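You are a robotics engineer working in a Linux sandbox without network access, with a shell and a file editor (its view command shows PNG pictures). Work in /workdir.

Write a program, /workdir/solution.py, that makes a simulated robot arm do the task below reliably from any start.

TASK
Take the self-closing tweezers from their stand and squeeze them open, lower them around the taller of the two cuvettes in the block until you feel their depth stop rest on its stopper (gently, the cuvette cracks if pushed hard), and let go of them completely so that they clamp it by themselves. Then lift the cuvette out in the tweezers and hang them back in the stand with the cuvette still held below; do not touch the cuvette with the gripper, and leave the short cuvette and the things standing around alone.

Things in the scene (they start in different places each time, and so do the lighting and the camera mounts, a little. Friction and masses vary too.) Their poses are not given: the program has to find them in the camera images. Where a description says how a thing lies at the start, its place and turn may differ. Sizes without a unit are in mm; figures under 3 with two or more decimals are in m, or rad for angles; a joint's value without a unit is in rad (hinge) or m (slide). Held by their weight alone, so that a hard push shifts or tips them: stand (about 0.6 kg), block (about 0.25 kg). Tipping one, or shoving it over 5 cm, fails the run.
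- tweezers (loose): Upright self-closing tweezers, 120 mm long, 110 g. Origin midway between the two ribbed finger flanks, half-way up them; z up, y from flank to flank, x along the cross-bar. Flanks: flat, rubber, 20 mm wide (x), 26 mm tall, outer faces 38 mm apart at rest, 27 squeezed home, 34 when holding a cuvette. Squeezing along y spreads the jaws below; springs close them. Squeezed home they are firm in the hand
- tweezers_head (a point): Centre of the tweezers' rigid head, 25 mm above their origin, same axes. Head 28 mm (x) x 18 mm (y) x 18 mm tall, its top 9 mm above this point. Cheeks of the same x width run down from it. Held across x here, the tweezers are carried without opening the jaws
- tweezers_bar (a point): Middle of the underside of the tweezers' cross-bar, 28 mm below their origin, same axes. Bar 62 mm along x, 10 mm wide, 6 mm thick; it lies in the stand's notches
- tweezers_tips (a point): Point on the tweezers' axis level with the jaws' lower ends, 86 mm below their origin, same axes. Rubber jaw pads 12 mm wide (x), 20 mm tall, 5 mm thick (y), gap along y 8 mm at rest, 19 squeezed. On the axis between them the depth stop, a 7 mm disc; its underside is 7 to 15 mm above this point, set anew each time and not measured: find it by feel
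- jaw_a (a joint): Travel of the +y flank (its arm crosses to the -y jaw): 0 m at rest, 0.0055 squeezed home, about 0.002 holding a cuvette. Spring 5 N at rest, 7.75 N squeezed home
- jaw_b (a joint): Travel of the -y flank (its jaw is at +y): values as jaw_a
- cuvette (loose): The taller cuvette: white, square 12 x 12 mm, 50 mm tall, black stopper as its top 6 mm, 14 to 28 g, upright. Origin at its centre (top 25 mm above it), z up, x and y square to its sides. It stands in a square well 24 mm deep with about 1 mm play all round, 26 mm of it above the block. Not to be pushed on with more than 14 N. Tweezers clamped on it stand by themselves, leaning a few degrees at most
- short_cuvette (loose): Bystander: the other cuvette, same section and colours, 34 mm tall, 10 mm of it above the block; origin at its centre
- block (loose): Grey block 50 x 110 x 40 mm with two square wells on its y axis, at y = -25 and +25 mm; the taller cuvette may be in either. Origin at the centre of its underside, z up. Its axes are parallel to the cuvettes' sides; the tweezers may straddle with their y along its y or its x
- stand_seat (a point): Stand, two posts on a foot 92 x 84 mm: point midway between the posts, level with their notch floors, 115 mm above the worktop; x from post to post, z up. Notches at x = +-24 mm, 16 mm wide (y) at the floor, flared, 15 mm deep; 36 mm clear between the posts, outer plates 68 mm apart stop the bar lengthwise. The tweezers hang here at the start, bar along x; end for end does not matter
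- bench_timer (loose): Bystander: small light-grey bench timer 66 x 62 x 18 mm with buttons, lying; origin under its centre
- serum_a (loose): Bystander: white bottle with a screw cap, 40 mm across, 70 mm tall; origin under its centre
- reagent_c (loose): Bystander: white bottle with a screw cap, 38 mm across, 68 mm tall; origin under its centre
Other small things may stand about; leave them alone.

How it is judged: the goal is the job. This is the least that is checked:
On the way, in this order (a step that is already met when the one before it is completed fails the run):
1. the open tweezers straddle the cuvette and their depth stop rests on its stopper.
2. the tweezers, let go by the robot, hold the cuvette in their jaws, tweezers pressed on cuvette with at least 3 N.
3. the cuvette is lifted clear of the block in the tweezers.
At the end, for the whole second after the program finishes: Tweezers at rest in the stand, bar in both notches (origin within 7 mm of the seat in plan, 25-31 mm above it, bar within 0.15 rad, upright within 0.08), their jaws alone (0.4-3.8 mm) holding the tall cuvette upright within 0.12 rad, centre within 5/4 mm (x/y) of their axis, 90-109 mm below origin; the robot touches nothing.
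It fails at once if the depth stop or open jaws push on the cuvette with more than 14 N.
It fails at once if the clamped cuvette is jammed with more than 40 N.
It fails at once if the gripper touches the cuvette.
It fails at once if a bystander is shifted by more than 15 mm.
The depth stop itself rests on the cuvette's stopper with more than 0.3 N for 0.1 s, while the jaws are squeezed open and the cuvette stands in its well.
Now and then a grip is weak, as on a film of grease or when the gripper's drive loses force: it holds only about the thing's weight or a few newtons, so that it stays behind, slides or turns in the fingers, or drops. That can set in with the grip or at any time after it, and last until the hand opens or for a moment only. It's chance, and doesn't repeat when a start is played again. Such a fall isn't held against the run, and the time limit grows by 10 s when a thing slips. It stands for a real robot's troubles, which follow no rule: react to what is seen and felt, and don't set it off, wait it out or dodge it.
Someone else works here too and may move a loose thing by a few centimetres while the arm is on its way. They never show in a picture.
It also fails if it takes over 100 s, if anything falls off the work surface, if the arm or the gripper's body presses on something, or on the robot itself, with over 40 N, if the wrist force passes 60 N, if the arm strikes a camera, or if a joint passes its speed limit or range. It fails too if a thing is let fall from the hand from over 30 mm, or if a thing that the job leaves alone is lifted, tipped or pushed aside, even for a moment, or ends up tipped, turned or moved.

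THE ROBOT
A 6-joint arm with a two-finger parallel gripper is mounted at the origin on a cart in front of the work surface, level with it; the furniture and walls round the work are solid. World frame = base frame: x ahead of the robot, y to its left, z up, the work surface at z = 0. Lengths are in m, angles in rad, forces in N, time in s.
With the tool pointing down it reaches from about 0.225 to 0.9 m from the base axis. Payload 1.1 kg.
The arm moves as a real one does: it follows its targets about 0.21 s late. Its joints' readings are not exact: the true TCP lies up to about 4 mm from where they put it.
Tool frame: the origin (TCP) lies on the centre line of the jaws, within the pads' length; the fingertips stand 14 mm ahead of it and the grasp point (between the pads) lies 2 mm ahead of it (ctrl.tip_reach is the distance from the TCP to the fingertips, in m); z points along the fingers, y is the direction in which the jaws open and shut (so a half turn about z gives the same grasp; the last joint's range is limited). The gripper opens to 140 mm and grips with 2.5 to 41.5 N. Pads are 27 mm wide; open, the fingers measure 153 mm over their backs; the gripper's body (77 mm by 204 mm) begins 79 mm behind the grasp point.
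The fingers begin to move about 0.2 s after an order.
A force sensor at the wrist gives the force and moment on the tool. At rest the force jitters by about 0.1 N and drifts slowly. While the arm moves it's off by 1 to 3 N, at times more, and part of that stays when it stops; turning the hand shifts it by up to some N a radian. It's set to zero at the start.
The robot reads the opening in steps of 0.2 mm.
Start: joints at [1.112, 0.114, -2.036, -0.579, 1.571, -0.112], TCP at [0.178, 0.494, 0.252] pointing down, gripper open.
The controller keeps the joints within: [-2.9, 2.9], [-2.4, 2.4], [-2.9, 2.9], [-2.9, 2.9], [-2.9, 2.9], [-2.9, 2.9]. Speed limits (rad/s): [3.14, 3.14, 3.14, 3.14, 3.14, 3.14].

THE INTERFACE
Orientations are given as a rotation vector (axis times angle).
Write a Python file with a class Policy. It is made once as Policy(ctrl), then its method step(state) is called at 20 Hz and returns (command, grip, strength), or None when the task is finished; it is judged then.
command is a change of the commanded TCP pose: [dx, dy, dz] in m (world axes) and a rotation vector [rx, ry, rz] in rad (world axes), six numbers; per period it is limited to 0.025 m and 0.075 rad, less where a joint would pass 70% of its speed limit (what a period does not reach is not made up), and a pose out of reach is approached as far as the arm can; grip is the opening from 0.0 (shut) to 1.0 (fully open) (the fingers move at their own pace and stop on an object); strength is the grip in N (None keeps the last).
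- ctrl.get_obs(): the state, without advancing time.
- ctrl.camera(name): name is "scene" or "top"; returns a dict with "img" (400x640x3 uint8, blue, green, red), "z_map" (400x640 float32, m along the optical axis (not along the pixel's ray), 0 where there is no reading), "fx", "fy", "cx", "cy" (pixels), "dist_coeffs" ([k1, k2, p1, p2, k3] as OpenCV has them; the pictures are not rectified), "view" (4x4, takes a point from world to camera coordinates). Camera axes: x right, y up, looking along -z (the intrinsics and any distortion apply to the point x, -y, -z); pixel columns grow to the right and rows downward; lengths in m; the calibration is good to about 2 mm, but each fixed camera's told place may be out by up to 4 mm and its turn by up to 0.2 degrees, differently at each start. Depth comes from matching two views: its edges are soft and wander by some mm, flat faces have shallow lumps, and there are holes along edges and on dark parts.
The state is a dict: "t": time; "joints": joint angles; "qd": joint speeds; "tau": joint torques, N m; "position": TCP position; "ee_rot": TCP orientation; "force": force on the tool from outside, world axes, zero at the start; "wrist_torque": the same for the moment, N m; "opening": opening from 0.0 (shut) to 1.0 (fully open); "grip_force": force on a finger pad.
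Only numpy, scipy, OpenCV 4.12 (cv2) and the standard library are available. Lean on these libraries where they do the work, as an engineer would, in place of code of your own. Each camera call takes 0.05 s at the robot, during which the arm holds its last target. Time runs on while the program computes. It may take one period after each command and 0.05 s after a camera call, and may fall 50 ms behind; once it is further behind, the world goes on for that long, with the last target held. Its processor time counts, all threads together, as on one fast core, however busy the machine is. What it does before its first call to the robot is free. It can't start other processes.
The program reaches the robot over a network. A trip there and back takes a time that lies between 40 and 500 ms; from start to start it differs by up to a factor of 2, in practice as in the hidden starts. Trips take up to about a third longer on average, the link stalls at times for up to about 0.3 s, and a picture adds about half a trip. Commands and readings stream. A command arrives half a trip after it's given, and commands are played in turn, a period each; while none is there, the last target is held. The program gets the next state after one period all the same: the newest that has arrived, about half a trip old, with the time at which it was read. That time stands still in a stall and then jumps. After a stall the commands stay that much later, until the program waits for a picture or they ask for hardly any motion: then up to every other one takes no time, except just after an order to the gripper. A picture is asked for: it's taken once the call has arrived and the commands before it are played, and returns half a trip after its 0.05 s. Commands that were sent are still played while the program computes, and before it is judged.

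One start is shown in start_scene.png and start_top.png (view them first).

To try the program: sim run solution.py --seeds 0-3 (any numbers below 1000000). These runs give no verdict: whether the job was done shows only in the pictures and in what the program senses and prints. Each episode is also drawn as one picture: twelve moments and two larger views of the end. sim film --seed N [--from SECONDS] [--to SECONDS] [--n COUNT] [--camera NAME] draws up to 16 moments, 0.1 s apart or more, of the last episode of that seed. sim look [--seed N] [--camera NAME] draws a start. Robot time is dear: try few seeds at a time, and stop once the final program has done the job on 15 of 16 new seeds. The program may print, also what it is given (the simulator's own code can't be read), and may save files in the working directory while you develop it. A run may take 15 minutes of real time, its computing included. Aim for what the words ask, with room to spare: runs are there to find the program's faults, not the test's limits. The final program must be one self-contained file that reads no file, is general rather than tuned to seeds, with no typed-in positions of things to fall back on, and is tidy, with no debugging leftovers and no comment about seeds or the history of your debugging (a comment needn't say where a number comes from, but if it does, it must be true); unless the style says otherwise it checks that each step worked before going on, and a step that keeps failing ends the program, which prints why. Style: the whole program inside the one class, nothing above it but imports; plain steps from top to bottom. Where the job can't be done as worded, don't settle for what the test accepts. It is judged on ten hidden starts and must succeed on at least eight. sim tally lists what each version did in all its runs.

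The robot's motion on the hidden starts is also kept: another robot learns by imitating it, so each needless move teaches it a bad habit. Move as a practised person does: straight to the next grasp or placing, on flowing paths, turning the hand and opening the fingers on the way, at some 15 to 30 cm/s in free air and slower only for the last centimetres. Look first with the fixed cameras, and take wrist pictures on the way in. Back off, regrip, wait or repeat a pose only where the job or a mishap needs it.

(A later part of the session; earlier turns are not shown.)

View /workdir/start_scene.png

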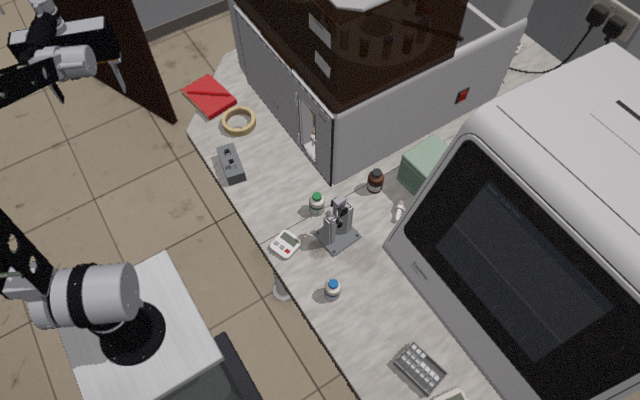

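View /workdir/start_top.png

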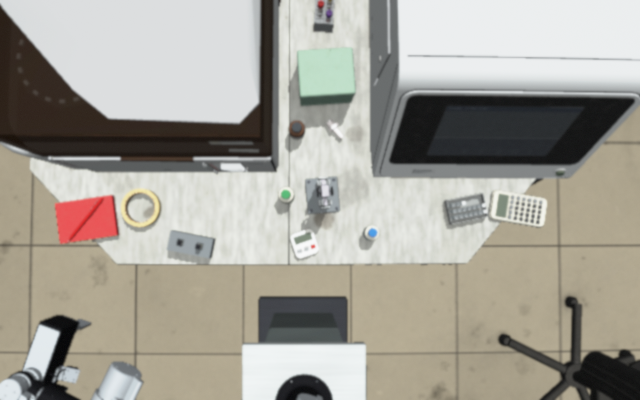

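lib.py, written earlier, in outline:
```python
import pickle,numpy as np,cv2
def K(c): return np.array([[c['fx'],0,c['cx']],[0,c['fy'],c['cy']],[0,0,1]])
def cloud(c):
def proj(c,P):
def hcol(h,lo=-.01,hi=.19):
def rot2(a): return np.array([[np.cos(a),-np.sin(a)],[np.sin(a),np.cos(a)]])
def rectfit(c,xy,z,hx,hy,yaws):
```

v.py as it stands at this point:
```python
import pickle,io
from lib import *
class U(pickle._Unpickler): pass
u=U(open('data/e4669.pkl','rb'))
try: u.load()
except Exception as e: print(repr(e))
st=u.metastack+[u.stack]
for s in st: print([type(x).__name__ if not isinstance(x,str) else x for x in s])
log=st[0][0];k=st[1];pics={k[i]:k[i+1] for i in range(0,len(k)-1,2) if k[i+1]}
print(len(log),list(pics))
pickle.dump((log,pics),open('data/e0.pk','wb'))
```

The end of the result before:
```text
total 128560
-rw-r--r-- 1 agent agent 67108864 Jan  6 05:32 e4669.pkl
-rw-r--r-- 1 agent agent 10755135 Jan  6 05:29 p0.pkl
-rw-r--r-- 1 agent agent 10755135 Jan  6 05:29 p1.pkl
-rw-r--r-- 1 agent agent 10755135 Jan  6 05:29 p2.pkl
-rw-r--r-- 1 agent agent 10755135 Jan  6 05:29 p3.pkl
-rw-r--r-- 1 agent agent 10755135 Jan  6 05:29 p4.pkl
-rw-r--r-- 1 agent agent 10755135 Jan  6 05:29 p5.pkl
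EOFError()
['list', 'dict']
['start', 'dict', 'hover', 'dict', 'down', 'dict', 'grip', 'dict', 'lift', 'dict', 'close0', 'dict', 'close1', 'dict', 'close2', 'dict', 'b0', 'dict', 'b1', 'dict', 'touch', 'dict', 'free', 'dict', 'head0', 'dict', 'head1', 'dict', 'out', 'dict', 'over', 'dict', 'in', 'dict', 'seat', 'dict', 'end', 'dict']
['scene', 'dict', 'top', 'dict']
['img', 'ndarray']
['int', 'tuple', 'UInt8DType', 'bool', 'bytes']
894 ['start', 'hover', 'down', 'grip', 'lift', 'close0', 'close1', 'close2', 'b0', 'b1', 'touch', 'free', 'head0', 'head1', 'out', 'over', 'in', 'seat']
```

```bash
cd /workdir; rm data/e4669.pkl; cat > v.py <<'E'
from lib import *
log,pics=pickle.load(open('data/e0.pk','rb'))
def crop(n,cam,h,f,dz=-.03):
    c=pics[n][cam];p=pics[n]['st']['position']+[0,0,dz];u,v=proj(c,p).astype(int)
    im=cv2.getRectSubPix(c['img'],(2*h+1,2*h+1),(int(u),int(v)))
    im=(255*(im/255.)**.75).astype(np.uint8)
    im=cv2.resize(im,None,fx=f,fy=f,interpolation=cv2.INTER_CUBIC);cv2.putText(im,n,(5,20),0,.7,(0,0,255),2);return im
cv2.imwrite('pics/a.png',np.hstack([crop('close%d'%i,'scene',60,5,-.02) for i in range(3)]))
N=['hover','down','grip','lift','b0','b1','touch','free','head0','head1','out','over','in','seat','seat']
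cv2.imwrite('pics/b.png',np.vstack([np.hstack([crop(n,'scene',45,4) for n in N[i:i+5]]) for i in(0,5,10)]))
cv2.imwrite('pics/c.png',np.vstack([np.hstack([crop(n,'top',70,3) for n in r]) for r in(['hover','lift','b0'],['b1','head0','over'])]))
E
python3 v.py
```

View /workdir/pics/a.png

View /workdir/pics/b.png

View /workdir/pics/c.png

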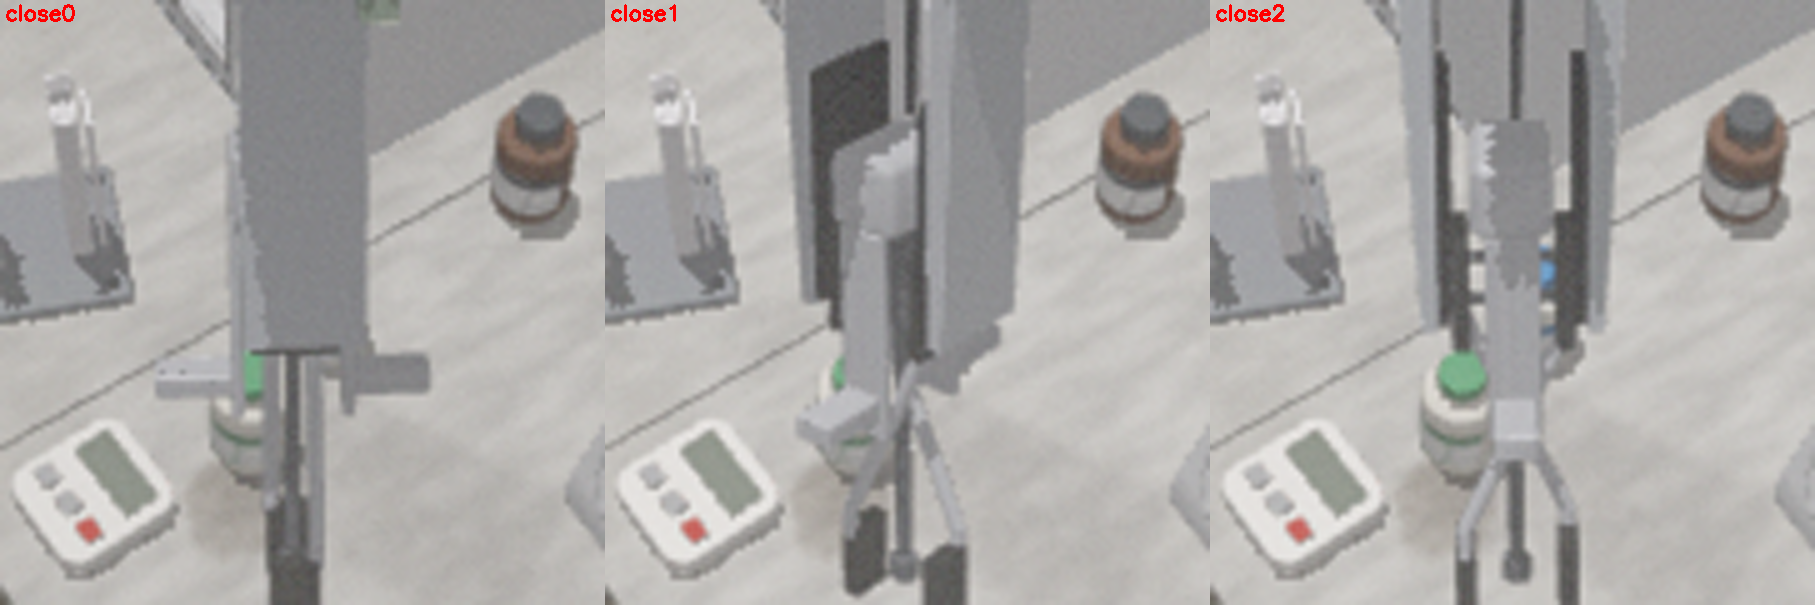

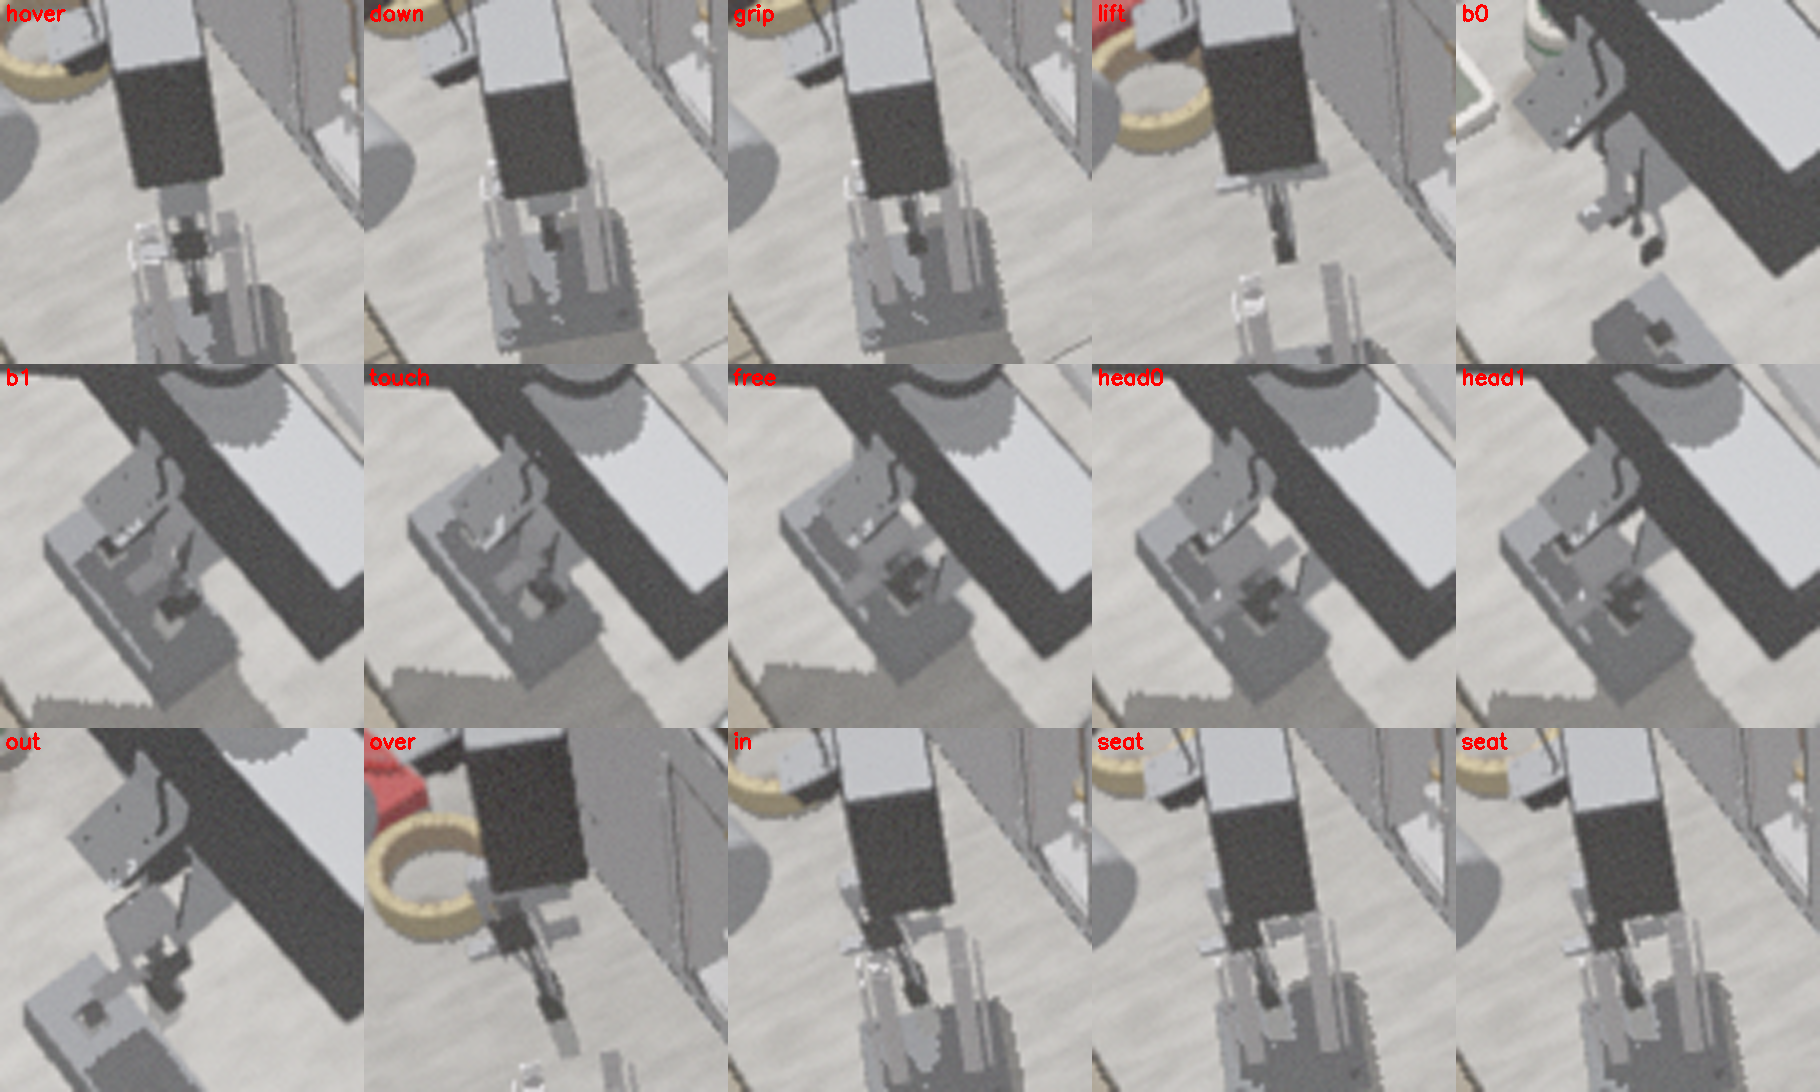

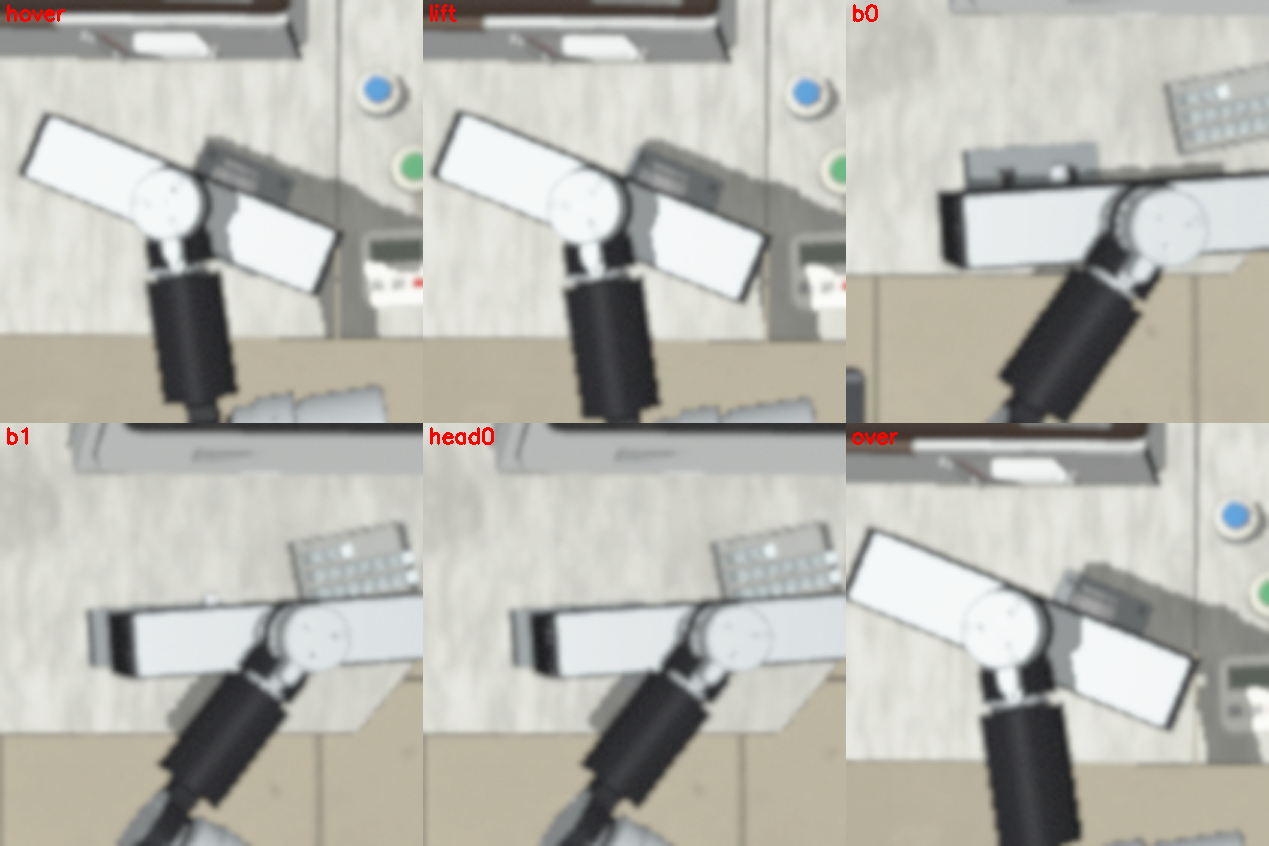

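```bash
cd /workdir; cat > v.py <<'E'
from lib import *
log,pics=pickle.load(open('data/e0.pk','rb'))
for i,l in enumerate(log):
    t=l['t']
    if 8<t<9.6 or 10.4<t<12.3 and i%2 or 29<t<33.5 and i%4==0 or 33.5<t<36.8 or 39.6<t<41 or 53.5<t<55 and i%2:
        print('%.2f'%t,l['cmd']*1e3,(l['position']-l['cmd'])*1e3,l['force'].round(2),l['wrist_torque'].round(3),l['grip'],'%.1f %.1f'%(l['opening']*140,l['grip_force']))
for n in pics: print(n,pics[n]['st']['force'].round(2),pics[n]['st']['wrist_torque'].round(3),pics[n]['st']['joints'])
E
python3 v.py
```

```text
8.07 [464.4903 131.4394 147.    ] [0.332  0.6438 0.7523] [ 1.02 -0.27 -0.19] [-0.039 -0.028 -0.001] 0 63.0 0.0
8.14 [464.4903 131.4394 147.    ] [0.3301 0.6442 0.7486] [ 0.82 -0.48  0.07] [-0.031 -0.025 -0.006] 0 63.0 0.0
8.19 [464.4903 131.4394 147.    ] [0.33   0.6437 0.7474] [ 0.89 -0.4   0.07] [-0.036 -0.037 -0.01 ] 0 63.0 0.0
8.23 [464.4903 131.4394 147.    ] [0.329  0.6441 0.7464] [ 0.99 -0.42 -0.07] [-0.035 -0.024 -0.003] 0 63.0 0.0
8.29 [464.4903 131.4394 147.    ] [0.3284 0.6439 0.7462] [ 0.78 -0.36 -0.32] [-0.036 -0.032 -0.013] 0 63.0 0.0
8.34 [464.4903 131.4394 147.    ] [0.3296 0.6439 0.7468] [ 0.66 -0.29  0.08] [-0.022 -0.043 -0.006] 0 63.0 0.0
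8.39 [464.4903 131.4394 147.    ] [0.3267 0.6449 0.7427] [ 0.67 -0.67 -0.15] [-0.024 -0.032 -0.003] 0 63.0 0.0
8.45 [464.4903 131.4394 147.    ] [0.3289 0.6434 0.7449] [ 0.92 -0.27  0.1 ] [-0.022 -0.024 -0.002] 0 62.8 0.0
8.49 [464.4903 131.4394 147.    ] [0.3281 0.6439 0.7435] [ 1.01 -0.55 -0.34] [-0.04  -0.03  -0.017] 0 58.2 0.0
8.53 [464.4903 131.4394 147.    ] [0.3277 0.6427 0.7429] [ 0.73 -0.34 -0.06] [-0.038 -0.027 -0.006] 0 51.1 0.0
8.59 [464.4903 131.4394 147.    ] [0.3371 0.5494 0.7388] [ 0.63 -1.07 -0.24] [-0.112  0.017 -0.023] 0 39.2 0.1
8.64 [464.4903 131.4394 147.    ] [0.3431 0.6592 0.7543] [ 0.51 -0.59 -0.36] [ 0.01  -0.031 -0.012] 0 28.8 7.4
8.69 [464.4903 131.4394 147.    ] [0.3415 0.6498 0.7526] [ 0.46 -0.59  0.03] [-0.013 -0.054 -0.015] 0 26.8 20.0
8.74 [464.4903 131.4394 147.    ] [0.3442 0.6528 0.7552] [ 0.46 -0.77  0.03] [-0.009 -0.04  -0.013] 0 26.8 20.0
8.79 [464.4903 131.4394 147.    ] [0.3443 0.6523 0.7557] [ 0.69 -0.63 -0.12] [-0.007 -0.033 -0.012] 0 26.8 20.0
8.84 [464.4903 131.4394 147.    ] [0.3456 0.6532 0.7582] [ 0.67 -0.66  0.04] [-0.016 -0.04  -0.014] 0 26.8 20.0
8.89 [464.4903 131.4394 147.    ] [0.3427 0.6506 0.7543] [ 0.5  -0.6   0.05] [-0.004 -0.036 -0.003] 0 26.8 20.0
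8.93 [464.4903 131.4394 147.    ] [0.3434 0.6524 0.755 ] [ 0.36 -0.62 -0.22] [-0.01  -0.039 -0.013] 0 26.8 20.0
8.98 [464.4903 131.4394 147.    ] [0.3447 0.6516 0.7567] [ 0.44 -0.71  0.07] [-0.006 -0.043 -0.005] 0 26.8 20.0
9.03 [464.4903 131.4394 147.    ] [0.3427 0.6524 0.7546] [ 0.66 -0.63 -0.02] [-0.009 -0.035 -0.012] 0 26.8 20.0
9.09 [464.4903 131.4394 147.    ] [0.3451 0.6524 0.7563] [ 0.42 -0.45  0.03] [-0.003 -0.035 -0.019] 0 26.8 20.0
9.13 [464.4903 131.4394 147.    ] [0.3435 0.6514 0.7558] [ 0.55 -0.53 -0.06] [-0.012 -0.022 -0.006] 0 26.8 20.0
9.19 [464.4903 131.4394 147.    ] [0.3434 0.6509 0.7546] [ 0.42 -0.78  0.02] [-0.021 -0.039 -0.023] 0 26.8 20.0
9.23 [464.4903 131.4394 147.    ] [0.3439 0.6518 0.7559] [ 0.51 -0.63 -0.1 ] [-0.014 -0.023 -0.009] 0 26.8 20.0
9.29 [464.4903 131.4394 147.    ] [0.3446 0.6525 0.757 ] [ 0.8  -0.66 -0.26] [-0.011 -0.033  0.004] 0 26.8 20.0
9.34 [464.4903 131.4394 147.    ] [0.3431 0.6521 0.7547] [ 0.69 -0.57 -0.16] [-0.011 -0.04  -0.016] 0 26.8 20.0
9.39 [464.4903 131.4394 147.    ] [0.3437 0.6517 0.7552] [ 0.42 -0.39 -0.06] [-0.001 -0.037 -0.027] 0 26.8 20.0
9.44 [464.4903 131.4394 147.    ] [0.3447 0.6517 0.7569] [ 0.46 -0.59  0.28] [-0.008 -0.042 -0.018] 0 26.8 20.0
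9.45 [464.4903 131.4394 147.    ] [0.3444 0.6519 0.7556] [ 0.64 -0.62 -0.22] [-0.018 -0.019 -0.004] 0 26.8 20.0
9.53 [464.4903 131.4394 147.    ] [0.3461 0.6524 0.7563] [ 0.77 -0.76 -0.28] [-0.002 -0.043  0.006] 0 26.8 20.0
10.53 [464.4903 131.4394 152.222 ] [ 0.3449  0.6533 -4.4649] [ 0.58 -0.7  -0.1 ] [-0.014 -0.027 -0.005] 0 26.8 20.0
10.63 [464.4903 131.4394 158.5207] [  0.3429   0.6508 -10.7666] [ 0.61 -0.72  0.21] [-0.01  -0.044 -0.007] 0 26.8 20.0
10.70 [464.4903 131.4394 166.9227] [  0.3439   0.6517 -19.1666] [ 0.75 -0.58 -0.09] [-0.015 -0.027 -0.01 ] 0 26.8 20.0
10.82 [464.4903 131.4394 177.0349] [ -0.1219   0.5716 -29.2252] [ 0.56 -1.28 -1.1 ] [-0.033 -0.05  -0.006] 0 26.8 20.0
10.92 [464.4903 131.4394 188.3846] [ -1.1862   0.4045 -39.053 ] [ 0.73 -0.85 -1.91] [-0.035 -0.01  -0.013] 0 26.8 20.0
11.03 [464.4903 131.4394 200.4412] [ -0.5744   0.5032 -44.6352] [ 0.5  -1.19 -1.25] [-0.027 -0.014 -0.013] 0 26.8 20.0
11.13 [464.4903 131.4394 212.6407] [ -0.0306   0.5879 -48.9663] [ 0.13 -1.25 -1.21] [-0.037 -0.013 -0.004] 0 26.8 20.0
11.22 [464.4903 131.4394 224.4128] [  0.2253   0.6269 -53.0175] [-0.62 -0.07 -2.68] [-0.044 -0.012 -0.007] 0 26.8 20.0
11.31 [464.4903 131.4394 235.2071] [  0.3774   0.6503 -54.3408] [ 0.23 -1.28 -1.24] [-0.051 -0.017 -0.011] 0 26.8 20.0
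11.42 [464.4903 131.4394 244.5187] [  0.4548   0.6627 -51.4506] [ 0.32 -1.93 -2.41] [-0.052 -0.012 -0.014] 0 26.8 20.0
11.53 [464.4903 131.4394 251.9124] [  0.5264   0.674  -46.0011] [ 0.08 -0.86 -1.85] [-0.032 -0.009 -0.007] 0 26.8 20.0
11.62 [464.4903 131.4394 257.0424] [  0.5672   0.681  -40.28  ] [-0.19 -1.19 -1.06] [-0.04   0.002  0.002] 0 26.8 20.0
11.72 [464.4903 131.4394 259.6688] [  0.5829   0.6839 -30.7304] [ 0.57 -1.31 -0.3 ] [-0.04  -0.016 -0.009] 0 26.8 20.0
11.82 [464.4903 131.4394 260.    ] [  0.5697   0.6821 -20.9867] [-0.31 -1.05 -0.64] [-0.046 -0.023 -0.01 ] 0 26.8 20.0
11.93 [464.4903 131.4394 260.    ] [  0.5543   0.6777 -12.627 ] [ 0.76 -1.25 -0.64] [-0.039 -0.029 -0.004] 0 26.8 20.0
12.02 [464.4903 131.4394 260.    ] [ 0.533   0.6767 -6.9095] [ 0.3  -1.41 -1.63] [-0.055 -0.013 -0.007] 0 26.8 20.0
12.12 [464.4903 131.4394 260.    ] [ 0.4485  0.6637 -2.6398] [ 0.81 -0.98 -0.97] [-0.041 -0.022 -0.003] 0 26.8 20.0
12.23 [464.4903 131.4394 260.    ] [ 0.336   0.6452 -0.7227] [ 0.38 -0.39 -1.05] [-0.028 -0.017 -0.004] 0 26.8 20.0
29.23 [ 443.5745 -268.1243  174.1   ] [0.3309 0.6597 1.6539] [ 0.24 -0.5  -1.32] [-0.014 -0.037  0.005] 0 26.8 20.0
29.44 [ 443.5745 -268.1243  172.9   ] [0.3196 0.6689 2.8111] [ 0.41 -0.15 -1.35] [-0.003 -0.027 -0.01 ] 0 26.8 20.0
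29.63 [ 443.5745 -268.1243  171.7   ] [0.3382 0.6539 3.3917] [ 0.27 -0.32 -1.61] [-0.018 -0.015 -0.   ] 0 26.8 20.0
29.83 [ 443.5745 -268.1243  170.5   ] [0.3221 0.6672 3.473 ] [ 0.35  0.01 -1.35] [-0.    -0.028 -0.   ] 0 26.8 20.0
30.03 [ 443.5745 -268.1243  169.3   ] [0.3257 0.6644 3.5021] [ 0.35 -0.39 -1.06] [-0.005 -0.014  0.006] 0 26.8 20.0
30.15 [ 443.5745 -268.1243  168.1   ] [0.3271 0.6626 4.0112] [ 0.23 -0.49 -0.79] [-0.008 -0.023 -0.01 ] 0 26.8 20.0
30.41 [ 443.5745 -268.1243  166.9   ] [0.3168 0.6684 3.688 ] [ 0.79 -0.44 -1.24] [-0.012 -0.021 -0.001] 0 26.8 20.0
30.64 [ 443.5745 -268.1243  165.7   ] [0.3548 0.6384 4.1579] [ 0.53 -0.34 -1.08] [-0.006 -0.023 -0.001] 0 26.8 20.0
30.83 [ 443.5745 -268.1243  164.5   ] [0.3296 0.6599 4.3014] [ 0.83 -0.17 -0.78] [-0.004 -0.026 -0.006] 0 26.8 20.0
31.04 [ 443.5745 -268.1243  163.3   ] [0.3267 0.6616 4.2603] [ 0.47 -0.61 -1.18] [-0.03  -0.018 -0.006] 0 26.8 20.0
31.23 [ 443.5745 -268.1243  162.1   ] [0.3292 0.6608 4.3684] [ 0.79 -0.39 -0.93] [-0.023 -0.031 -0.003] 0 26.8 20.0
31.43 [ 443.5745 -268.1243  160.9   ] [0.328  0.6592 4.3714] [ 0.47 -0.7  -1.21] [-0.023 -0.028 -0.012] 0 26.8 20.0
31.61 [ 443.5745 -268.1243  159.7   ] [0.3313 0.6583 4.4753] [ 0.38 -0.18 -0.92] [-0.017 -0.018 -0.003] 0 26.8 20.0
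31.82 [ 443.5745 -268.1243  158.5   ] [0.33   0.6601 4.4242] [ 0.69 -0.34 -0.74] [-0.014 -0.015  0.004] 0 26.8 20.0
32.04 [ 443.5745 -268.1243  157.3   ] [0.3303 0.6605 4.2725] [ 0.74 -0.   -1.19] [-0.016 -0.02  -0.006] 0 26.8 20.0
32.23 [ 443.5745 -268.1243  156.1   ] [0.325  0.6629 4.3544] [ 0.38 -0.25 -1.2 ] [-0.01  -0.012 -0.015] 0 26.8 20.0
32.43 [ 443.5745 -268.1243  154.9   ] [0.3327 0.6594 4.4176] [ 0.38 -0.41 -1.27] [-0.013 -0.017 -0.015] 0 26.8 20.0
32.63 [ 443.5745 -268.1243  153.7   ] [0.3294 0.6608 4.4198] [ 0.56 -0.98 -1.11] [-0.032 -0.013 -0.005] 0 26.8 20.0
32.84 [ 443.5745 -268.1243  152.5   ] [0.3286 0.6591 4.3705] [ 0.16 -0.36 -0.93] [-0.006  0.006 -0.009] 0 26.8 20.0
33.03 [ 443.5745 -268.1243  151.3   ] [0.3297 0.6593 4.4231] [ 0.02 -0.47 -0.82] [-0.019 -0.012 -0.001] 0 26.8 20.0
33.23 [ 443.5745 -268.1243  150.1   ] [0.3302 0.66   4.4225] [ 0.6  -0.4  -0.65] [-0.013 -0.031 -0.019] 0 26.8 20.0
33.44 [ 443.5745 -268.1243  148.9   ] [0.3304 0.6593 4.3748] [ 0.66 -0.22 -0.78] [-0.013 -0.03  -0.003] 0 26.8 20.0
33.53 [ 443.5745 -268.1243  148.3   ] [0.33   0.6585 4.4232] [ 0.24 -0.35 -0.98] [-0.007 -0.022  0.015] 0 26.8 20.0
33.58 [ 443.5745 -268.1243  148.    ] [0.3288 0.6596 4.4737] [ 0.61 -0.02 -1.28] [-0.012 -0.01   0.003] 0 26.8 20.0
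33.62 [ 443.5745 -268.1243  147.7   ] [0.3294 0.6591 4.5221] [ 0.52 -0.2  -1.44] [-0.013 -0.016 -0.014] 0 26.8 20.0
33.68 [ 443.5745 -268.1243  147.4   ] [0.3294 0.66   4.4224] [ 0.55 -0.31 -1.15] [-0.016 -0.012 -0.007] 0 26.8 20.0
33.73 [ 443.5745 -268.1243  147.1   ] [0.3297 0.6598 4.4217] [ 0.28 -0.03 -1.19] [-0.007 -0.016 -0.01 ] 0 26.8 20.0
33.79 [ 443.5745 -268.1243  146.8   ] [0.3302 0.6604 4.3726] [ 0.5  -0.48 -0.84] [ 0.    -0.008 -0.004] 0 26.8 20.0
33.83 [ 443.5745 -268.1243  146.5   ] [0.3299 0.6603 4.4713] [ 0.8  -0.38 -0.79] [-0.017 -0.022  0.004] 0 26.8 20.0
33.88 [ 443.5745 -268.1243  146.2   ] [0.3289 0.6581 4.4728] [ 0.52 -0.6  -0.94] [-0.017 -0.02   0.   ] 0 26.8 20.0
33.93 [ 443.5745 -268.1243  145.9   ] [0.3295 0.6589 4.4227] [ 0.13 -0.61 -0.96] [-0.016 -0.019  0.01 ] 0 26.8 20.0
33.98 [ 443.5745 -268.1243  145.6   ] [0.3287 0.6605 4.4219] [ 0.4  -0.48 -0.91] [-0.016 -0.012 -0.007] 0 26.8 20.0
34.03 [ 443.5745 -268.1243  145.3   ] [0.3315 0.6594 4.4248] [ 0.02 -0.53 -0.89] [-0.026 -0.01  -0.001] 0 26.8 20.0
34.08 [ 443.5745 -268.1243  145.    ] [0.3293 0.6595 4.4729] [ 0.29 -0.27 -1.01] [-0.015 -0.025 -0.01 ] 0 26.8 20.0
34.13 [ 443.5745 -268.1243  144.7   ] [0.3291 0.6587 4.423 ] [ 0.2  -0.61 -1.07] [-0.011 -0.025 -0.009] 0 26.8 20.0
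34.18 [ 443.5745 -268.1243  144.4   ] [0.3304 0.6584 4.4244] [ 0.27 -0.19 -1.1 ] [-0.006 -0.02  -0.017] 0 26.8 20.0
34.23 [ 443.5745 -268.1243  144.4   ] [0.3997 0.6137 4.2577] [ 0.27 -0.45  0.46] [ 0.026  0.022 -0.015] 0 26.8 20.0
34.28 [ 443.5745 -268.1243  144.4   ] [0.6554 0.4175 4.2494] [ 0.19 -0.04  1.71] [ 0.061  0.027 -0.005] 0 26.8 20.0
34.33 [ 443.5745 -268.1243  144.4   ] [0.8004 0.3077 4.2266] [ 0.22 -0.03  2.01] [ 0.089  0.043 -0.002] 0 26.8 20.0
34.38 [ 443.5745 -268.1243  144.4   ] [1.0163 0.1457 4.1965] [ 0.19 -0.23  3.86] [ 0.104  0.067 -0.005] 0 26.8 20.0
34.43 [ 443.5745 -268.1243  144.4   ] [1.2064 0.0019 4.1657] [0.09 0.14 5.  ] [ 0.124  0.085 -0.013] 0 26.8 20.0
34.48 [ 443.5745 -268.1243  144.4   ] [ 1.3997 -0.1418  4.1313] [0.2  0.22 6.42] [ 0.166  0.11  -0.006] 0 26.8 20.0
34.54 [ 443.5745 -268.1243  144.4   ] [ 1.6373 -0.3248  4.1085] [-0.23  0.79  7.95] [0.176 0.116 0.003] 0 26.8 20.0
34.59 [ 443.5745 -268.1243  144.4   ] [ 1.8371 -0.4767  4.0943] [-0.2   0.28  8.27] [ 0.191  0.103 -0.009] 0 26.8 20.0
34.64 [ 443.5745 -268.1243  144.4   ] [ 2.0334 -0.6236  4.076 ] [-0.01  0.44  9.18] [ 0.205  0.115 -0.014] 0 26.8 20.0
34.67 [ 443.5745 -268.1243  144.4   ] [ 2.1633 -0.7216  4.0685] [-0.11  0.78  9.95] [ 0.208  0.116 -0.001] 0 26.8 20.0
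34.73 [ 443.5745 -268.1243  144.4   ] [ 2.3408 -0.8595  4.0476] [-0.03  0.44 10.43] [ 0.219  0.105 -0.008] 0 26.8 20.0
34.78 [ 443.5745 -268.1243  144.4   ] [ 2.445  -0.938   4.0402] [ 0.26  0.57 10.57] [ 0.206  0.103 -0.001] 0 26.8 20.0
34.83 [ 443.5745 -268.1243  144.4   ] [ 2.5104 -0.9873  4.0342] [ 0.14  0.6  10.98] [ 0.216  0.1   -0.004] 0.4 26.8 20.0
35.60 [ 443.5745 -268.1243  144.4   ] [ 2.6269 -1.0772  4.0315] [-0.07  0.5  10.92] [ 0.209  0.101 -0.007] 0.4 26.8 20.0
35.65 [ 443.5745 -268.1243  144.4   ] [ 2.6291 -1.0794  4.035 ] [-0.07  0.39 10.8 ] [ 0.189  0.104 -0.012] 0.4 26.8 20.0
35.68 [ 443.5745 -268.1243  144.4   ] [ 2.6282 -1.0791  4.0331] [-0.09  0.32 10.52] [ 0.202  0.098 -0.009] 0.4 26.8 20.0
35.74 [ 443.5745 -268.1243  144.4   ] [ 2.6282 -1.0777  4.0324] [-0.04  0.22 10.4 ] [ 0.2    0.115 -0.001] 0.4 26.8 20.0
35.77 [ 443.5745 -268.1243  144.4   ] [ 2.6267 -1.078   4.032 ] [ 0.07  0.65 10.64] [ 0.199  0.094 -0.009] 0.4 26.8 20.0
35.84 [ 443.5745 -268.1243  144.4   ] [ 2.6272 -1.078   4.0322] [ 0.09  0.5  10.83] [ 0.194  0.095 -0.014] 0.4 26.8 20.0
35.88 [ 443.5745 -268.1243  144.4   ] [ 2.6288 -1.078   4.0332] [-0.15  0.3  10.73] [ 0.198  0.1   -0.007] 0.4 26.8 20.0
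35.93 [ 443.5745 -268.1243  144.4   ] [ 2.6266 -1.0778  4.0326] [-0.18  0.55 10.61] [ 0.196  0.103 -0.009] 0.4 26.8 20.0
35.99 [ 443.5745 -268.1243  144.4   ] [ 2.5443 -1.0287  3.9157] [-0.72  0.45  9.35] [ 0.192  0.19  -0.007] 0.4 29.4 7.1
36.03 [ 443.5745 -268.1243  144.4   ] [ 2.4566 -1.0469  3.7756] [ 1.73 -0.32  2.62] [ 0.029 -0.14   0.002] 0.4 35.8 0.1
36.09 [ 443.5745 -268.1243  144.4   ] [ 1.1462 -0.0447  1.9732] [ 0.42  0.23 -0.36] [ 0.018 -0.008 -0.001] 0.4 47.1 0.0
36.13 [ 443.5745 -268.1243  144.4   ] [0.4319 0.5    0.9343] [-0.11 -0.3  -0.17] [ 0.002 -0.008 -0.002] 0.4 52.2 0.0
36.17 [ 443.5745 -268.1243  144.4   ] [0.1119 0.7454 0.3963] [ 0.47 -0.23 -0.1 ] [ 0.012 -0.032 -0.012] 0.4 54.4 0.0
36.24 [ 443.5745 -268.1243  144.4   ] [0.0267 0.8053 0.1855] [ 0.66 -0.47  0.07] [-0.014 -0.03  -0.004] 0.4 55.7 0.0
36.28 [ 443.5745 -268.1243  144.4   ] [0.0061 0.8204 0.16  ] [ 0.58 -0.33 -0.07] [-0.012 -0.033 -0.001] 0.4 55.8 0.0
36.34 [ 443.5745 -268.1243  144.4   ] [-0.0234  0.8466  0.1332] [ 0.75 -0.22 -0.13] [-0.013 -0.033  0.007] 0.4 56.0 0.0
36.40 [ 443.5745 -268.1243  144.4   ] [-0.0478  0.8637  0.1119] [ 0.81 -0.21 -0.19] [-0.028 -0.044 -0.016] 0.4 56.0 0.0
36.43 [ 443.5745 -268.1243  144.4   ] [-0.0602  0.8713  0.1015] [ 0.72 -0.26 -0.14] [-0.014 -0.02  -0.023] 0.4 56.0 0.0
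36.48 [ 443.5745 -268.1243  144.4   ] [-0.072   0.8805  0.0915] [ 0.63 -0.39 -0.17] [-0.007 -0.027 -0.006] 0.4 56.0 0.0
36.54 [ 443.5745 -268.1243  144.4   ] [-0.0844  0.8924  0.0794] [ 0.3  -0.09 -0.36] [-0.011 -0.023 -0.01 ] 0.4 56.0 0.0
36.59 [ 443.5745 -268.1243  144.4   ] [-0.0947  0.8995  0.0697] [ 0.66 -0.14  0.18] [-0.014 -0.015  0.002] 0.4 56.0 0.0
36.65 [ 443.5745 -268.1243  144.4   ] [-0.1028  0.9069  0.0623] [ 0.52 -0.23 -0.26] [-0.008 -0.01  -0.008] 0.4 56.0 0.0
36.68 [ 443.5745 -268.1243  144.4   ] [-0.1057  0.9078  0.0608] [ 0.39 -0.3  -0.13] [-0.006 -0.027 -0.004] 0.4 56.0 0.0
36.72 [ 443.5745 -268.1243  144.4   ] [-0.1082  0.9105  0.058 ] [ 0.43 -0.27 -0.09] [-0.028 -0.022 -0.004] 0.4 56.0 0.0
36.77 [ 443.5745 -268.1243  144.4   ] [-0.0985  0.931   0.0548] [ 0.45 -0.48 -0.26] [-0.01  -0.014 -0.01 ] 0.4 56.0 0.0
39.66 [ 443.5745 -268.1243  172.4   ] [0.3064 0.6449 0.7258] [ 0.38  0.06 -0.18] [ 0.003 -0.021 -0.   ] 0 56.0 0.0
39.73 [ 443.5745 -268.1243  172.4   ] [0.3083 0.6439 0.7305] [ 0.53  0.01 -0.17] [-0.019 -0.019  0.005] 0 56.0 0.0
39.78 [ 443.5745 -268.1243  172.4   ] [0.3088 0.6408 0.7348] [ 0.27 -0.15 -0.23] [-0.006 -0.025 -0.002] 0 56.0 0.0
39.82 [ 443.5745 -268.1243  172.4   ] [0.3119 0.6429 0.7384] [0.59 0.04 0.16] [-0.01  -0.021  0.001] 0 56.0 0.0
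39.88 [ 443.5745 -268.1243  172.4   ] [0.3101 0.6429 0.7368] [ 0.37  0.11 -0.16] [-0.001 -0.026 -0.001] 0 56.0 0.0
39.93 [ 443.5745 -268.1243  172.4   ] [0.3167 0.6482 0.7381] [0.56 0.02 0.31] [ 0.003 -0.023 -0.001] 0 56.0 0.0
39.98 [ 443.5745 -268.1243  172.4   ] [0.323  0.658  0.7382] [ 0.39 -0.08 -0.14] [-0.01  -0.011 -0.014] 0 56.0 0.0
40.02 [ 443.5745 -268.1243  172.4   ] [0.3236 0.6563 0.7407] [ 0.24 -0.05 -0.31] [-0.001 -0.03  -0.013] 0 56.0 0.0
40.08 [ 443.5745 -268.1243  172.4   ] [0.3228 0.6569 0.74  ] [ 0.37 -0.11 -0.16] [ 0.002 -0.02  -0.   ] 0 52.4 0.0
40.13 [ 443.5745 -268.1243  172.4   ] [0.3232 0.656  0.7416] [ 0.56  0.1  -0.39] [-0.01  -0.022  0.004] 0 44.2 0.0
40.19 [ 443.5745 -268.1243  172.4   ] [0.3227 0.6574 0.7405] [ 0.74 -0.04  0.05] [-0.002 -0.021 -0.009] 0 32.3 0.0
40.23 [ 443.5745 -268.1243  172.4   ] [0.3238 0.6588 0.7402] [ 0.62  0.04 -0.16] [-0.005 -0.024 -0.007] 0 23.4 0.0
40.28 [ 443.5745 -268.1243  172.4   ] [0.3414 0.653  0.755 ] [ 0.1  -0.19 -0.02] [-0.098  0.014 -0.001] 0 17.5 20.0
40.32 [ 443.5745 -268.1243  172.4   ] [0.3457 0.6474 0.7592] [ 0.23 -0.57 -0.28] [-0.068 -0.016 -0.01 ] 0 17.3 20.0
40.38 [ 443.5745 -268.1243  172.4   ] [0.3502 0.6629 0.7573] [ 0.65  0.05 -0.33] [-0.033 -0.03  -0.003] 0 17.3 20.0
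40.43 [ 443.5745 -268.1243  172.4   ] [0.351  0.6598 0.7591] [ 0.44 -0.12 -0.  ] [-0.044 -0.032 -0.003] 0 17.3 20.0
40.49 [ 443.5745 -268.1243  172.4   ] [0.3496 0.6578 0.7562] [ 0.58  0.01 -0.39] [-0.048 -0.027  0.007] 0 17.3 20.0
40.53 [ 443.5745 -268.1243  172.4   ] [0.3506 0.6574 0.7586] [ 0.54 -0.08 -0.26] [-0.059 -0.046  0.006] 0 17.3 20.0
40.58 [ 443.5745 -268.1243  172.4   ] [0.348  0.6611 0.7547] [ 0.79 -0.02  0.06] [-0.05  -0.022 -0.005] 0 17.3 20.0
40.63 [ 443.5745 -268.1243  172.4   ] [0.35   0.6577 0.758 ] [ 0.22  0.14 -0.04] [-0.058 -0.023 -0.012] 0 17.3 20.0
40.67 [ 443.5745 -268.1243  172.4   ] [0.3504 0.656  0.7591] [ 0.28  0.09 -0.37] [-0.058 -0.04   0.008] 0 17.3 20.0
40.74 [ 443.5745 -268.1243  172.4   ] [0.3481 0.6611 0.7547] [ 0.5  -0.06 -0.15] [-0.042 -0.011  0.003] 0 17.3 20.0
40.78 [ 443.5745 -268.1243  172.4   ] [0.3519 0.6578 0.7594] [ 0.62  0.04 -0.23] [-0.044 -0.028  0.001] 0 17.3 20.0
40.83 [ 443.5745 -268.1243  172.4   ] [0.3494 0.6595 0.7579] [ 0.46  0.12 -0.38] [-0.048 -0.037  0.009] 0 17.3 20.0
40.88 [ 443.5745 -268.1243  172.4   ] [0.3502 0.6579 0.7565] [0.47 0.21 0.01] [-0.042 -0.028  0.001] 0 17.3 20.0
40.94 [ 443.5745 -268.1243  172.4   ] [0.3513 0.6603 0.7584] [ 0.39  0.06 -0.15] [-0.044 -0.016  0.001] 0 17.3 20.0
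40.98 [ 443.5745 -268.1243  172.4   ] [0.3501 0.659  0.7575] [ 0.42  0.06 -0.55] [-0.057 -0.022 -0.   ] 0 17.3 20.0
53.53 [464.4903 131.4394 181.    ] [0.4825 0.6527 5.9634] [ 0.21 -1.83 -1.31] [-0.243  0.054  0.021] 0 17.3 20.0
53.66 [464.4903 131.4394 180.    ] [0.1287 0.5907 5.3704] [ 0.2  -1.4  -1.57] [-0.288  0.078  0.025] 0 17.3 20.0
53.76 [464.4903 131.4394 179.    ] [0.171  0.5933 5.3919] [-0.36 -1.78 -1.41] [-0.317  0.103  0.022] 0 17.3 20.0
53.87 [464.4903 131.4394 178.    ] [0.2243 0.5939 5.3605] [-0.2  -2.25 -1.18] [-0.336  0.105  0.023] 0 17.3 20.0
53.96 [464.4903 131.4394 177.    ] [0.2514 0.5924 5.4695] [-0.29 -2.18 -1.09] [-0.362  0.098  0.037] 0 17.3 20.0
54.03 [464.4903 131.4394 176.    ] [0.268  0.5934 5.7348] [-0.28 -1.8  -0.73] [-0.374  0.101  0.034] 0 17.3 20.0
54.15 [464.4903 131.4394 175.    ] [0.3062 0.588  5.6015] [ 0.16 -2.19 -0.12] [-0.399  0.081  0.032] 0 17.3 20.0
54.26 [464.4903 131.4394 175.    ] [0.845  0.5701 5.0624] [-0.02 -3.16  1.99] [-0.556  0.18   0.053] 0 17.5 20.0
54.35 [464.4903 131.4394 175.    ] [1.2601 0.5694 4.6108] [-0.31 -3.07  3.5 ] [-0.687  0.226  0.06 ] 0 17.5 20.1
54.44 [464.4903 131.4394 175.    ] [1.6532 0.5738 4.1259] [ 0.71 -3.37  5.9 ] [-0.789  0.226  0.068] 0 17.5 20.1
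54.57 [464.4903 131.4394 175.    ] [2.3611 0.5629 3.7247] [ 0.09 -4.47  7.83] [-0.932  0.302  0.087] 0 17.5 20.1
54.65 [464.4903 131.4394 175.    ] [2.6521 0.6014 3.609 ] [ 0.1  -4.61  8.11] [-0.909  0.275  0.09 ] 0 17.5 20.1
54.76 [464.4903 131.4394 175.    ] [2.8038 0.6153 3.5339] [ 0.14 -4.44  8.58] [-0.962  0.308  0.078] 0 17.5 20.1
start [-0.11 -0.21 -0.21] [-0.013 -0.001 -0.004] [ 1.112   0.1138 -2.037  -0.5778  1.5708 -0.112 ]
hover [-0.06 -0.57 -0.25] [-0.037 -0.009  0.001] [ 0.1558  0.0914 -2.2003 -0.7226  1.5695  0.5438]
down [ 0.84 -0.71 -0.16] [-0.038 -0.035 -0.009] [ 0.1558  0.2263 -2.2739 -0.9311  1.5694  0.5438]
grip [ 0.32 -0.6   0.1 ] [-0.011 -0.028 -0.02 ] [ 0.1557  0.2263 -2.2739 -0.9312  1.5696  0.5438]
lift [ 0.48 -0.22 -0.98] [-0.024 -0.012 -0.013] [ 0.1557  0.0088 -2.1244 -0.5641  1.5695  0.5438]
close0 [ 0.09 -1.   -1.29] [ 0.377 -0.279  0.001] [-0.4882 -0.1327 -1.392   0.3598  1.0233  0.0747]
close1 [ 0.48 -0.11 -1.39] [ 0.416 -0.289 -0.008] [-0.4889 -0.1325 -1.3912  0.3604  1.025  -0.7759]
close2 [-0.04 -0.05 -1.65] [ 0.423 -0.277 -0.007] [-0.4893 -0.1317 -1.3898  0.3623  1.0258 -1.4755]
b0 [ 0.31 -0.87 -1.47] [-0.035 -0.005  0.006] [-0.6056 -0.0637 -2.0743 -0.4417  1.5719 -0.6676]
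b1 [ 0.34 -0.32 -0.95] [-0.007 -0.025 -0.002] [-0.6563  0.2298 -2.1545 -0.8153  1.572  -0.7183]
touch [ 0.04  0.46 10.75] [ 0.197  0.113 -0.006] [-0.6563  0.2916 -2.1807 -0.913   1.5721 -0.7183]
free [ 0.32 -0.27 -0.21] [-0.014 -0.024  0.003] [-0.6563  0.2949 -2.1852 -0.9094  1.572  -0.7184]
head0 [ 0.61  0.2  -0.21] [-0.007 -0.018 -0.013] [-0.6563  0.2351 -2.1573 -0.8232  1.572  -0.7184]
head1 [0.46 0.23 0.04] [-0.047 -0.033  0.01 ] [-0.6563  0.235  -2.1572 -0.8232  1.5722 -0.7182]
out [ 0.22 -0.33 -1.53] [-0.028 -0.036 -0.006] [-0.6563  0.0285 -1.9553 -0.4148  1.572  -0.7182]
over [ 0.31 -0.43 -1.21] [-0.032 -0.046 -0.002] [ 0.1557 -0.0525 -2.0351 -0.4134  1.5694  0.5438]
in [ 0.43 -0.39 -1.68] [-0.049 -0.032  0.013] [ 0.1558  0.1105 -2.2136 -0.7551  1.5694  0.5438]
seat [ 0.04 -4.68  8.44] [-0.952  0.274  0.084] [ 0.1557  0.1604 -2.2407 -0.8401  1.5677  0.5437]
```

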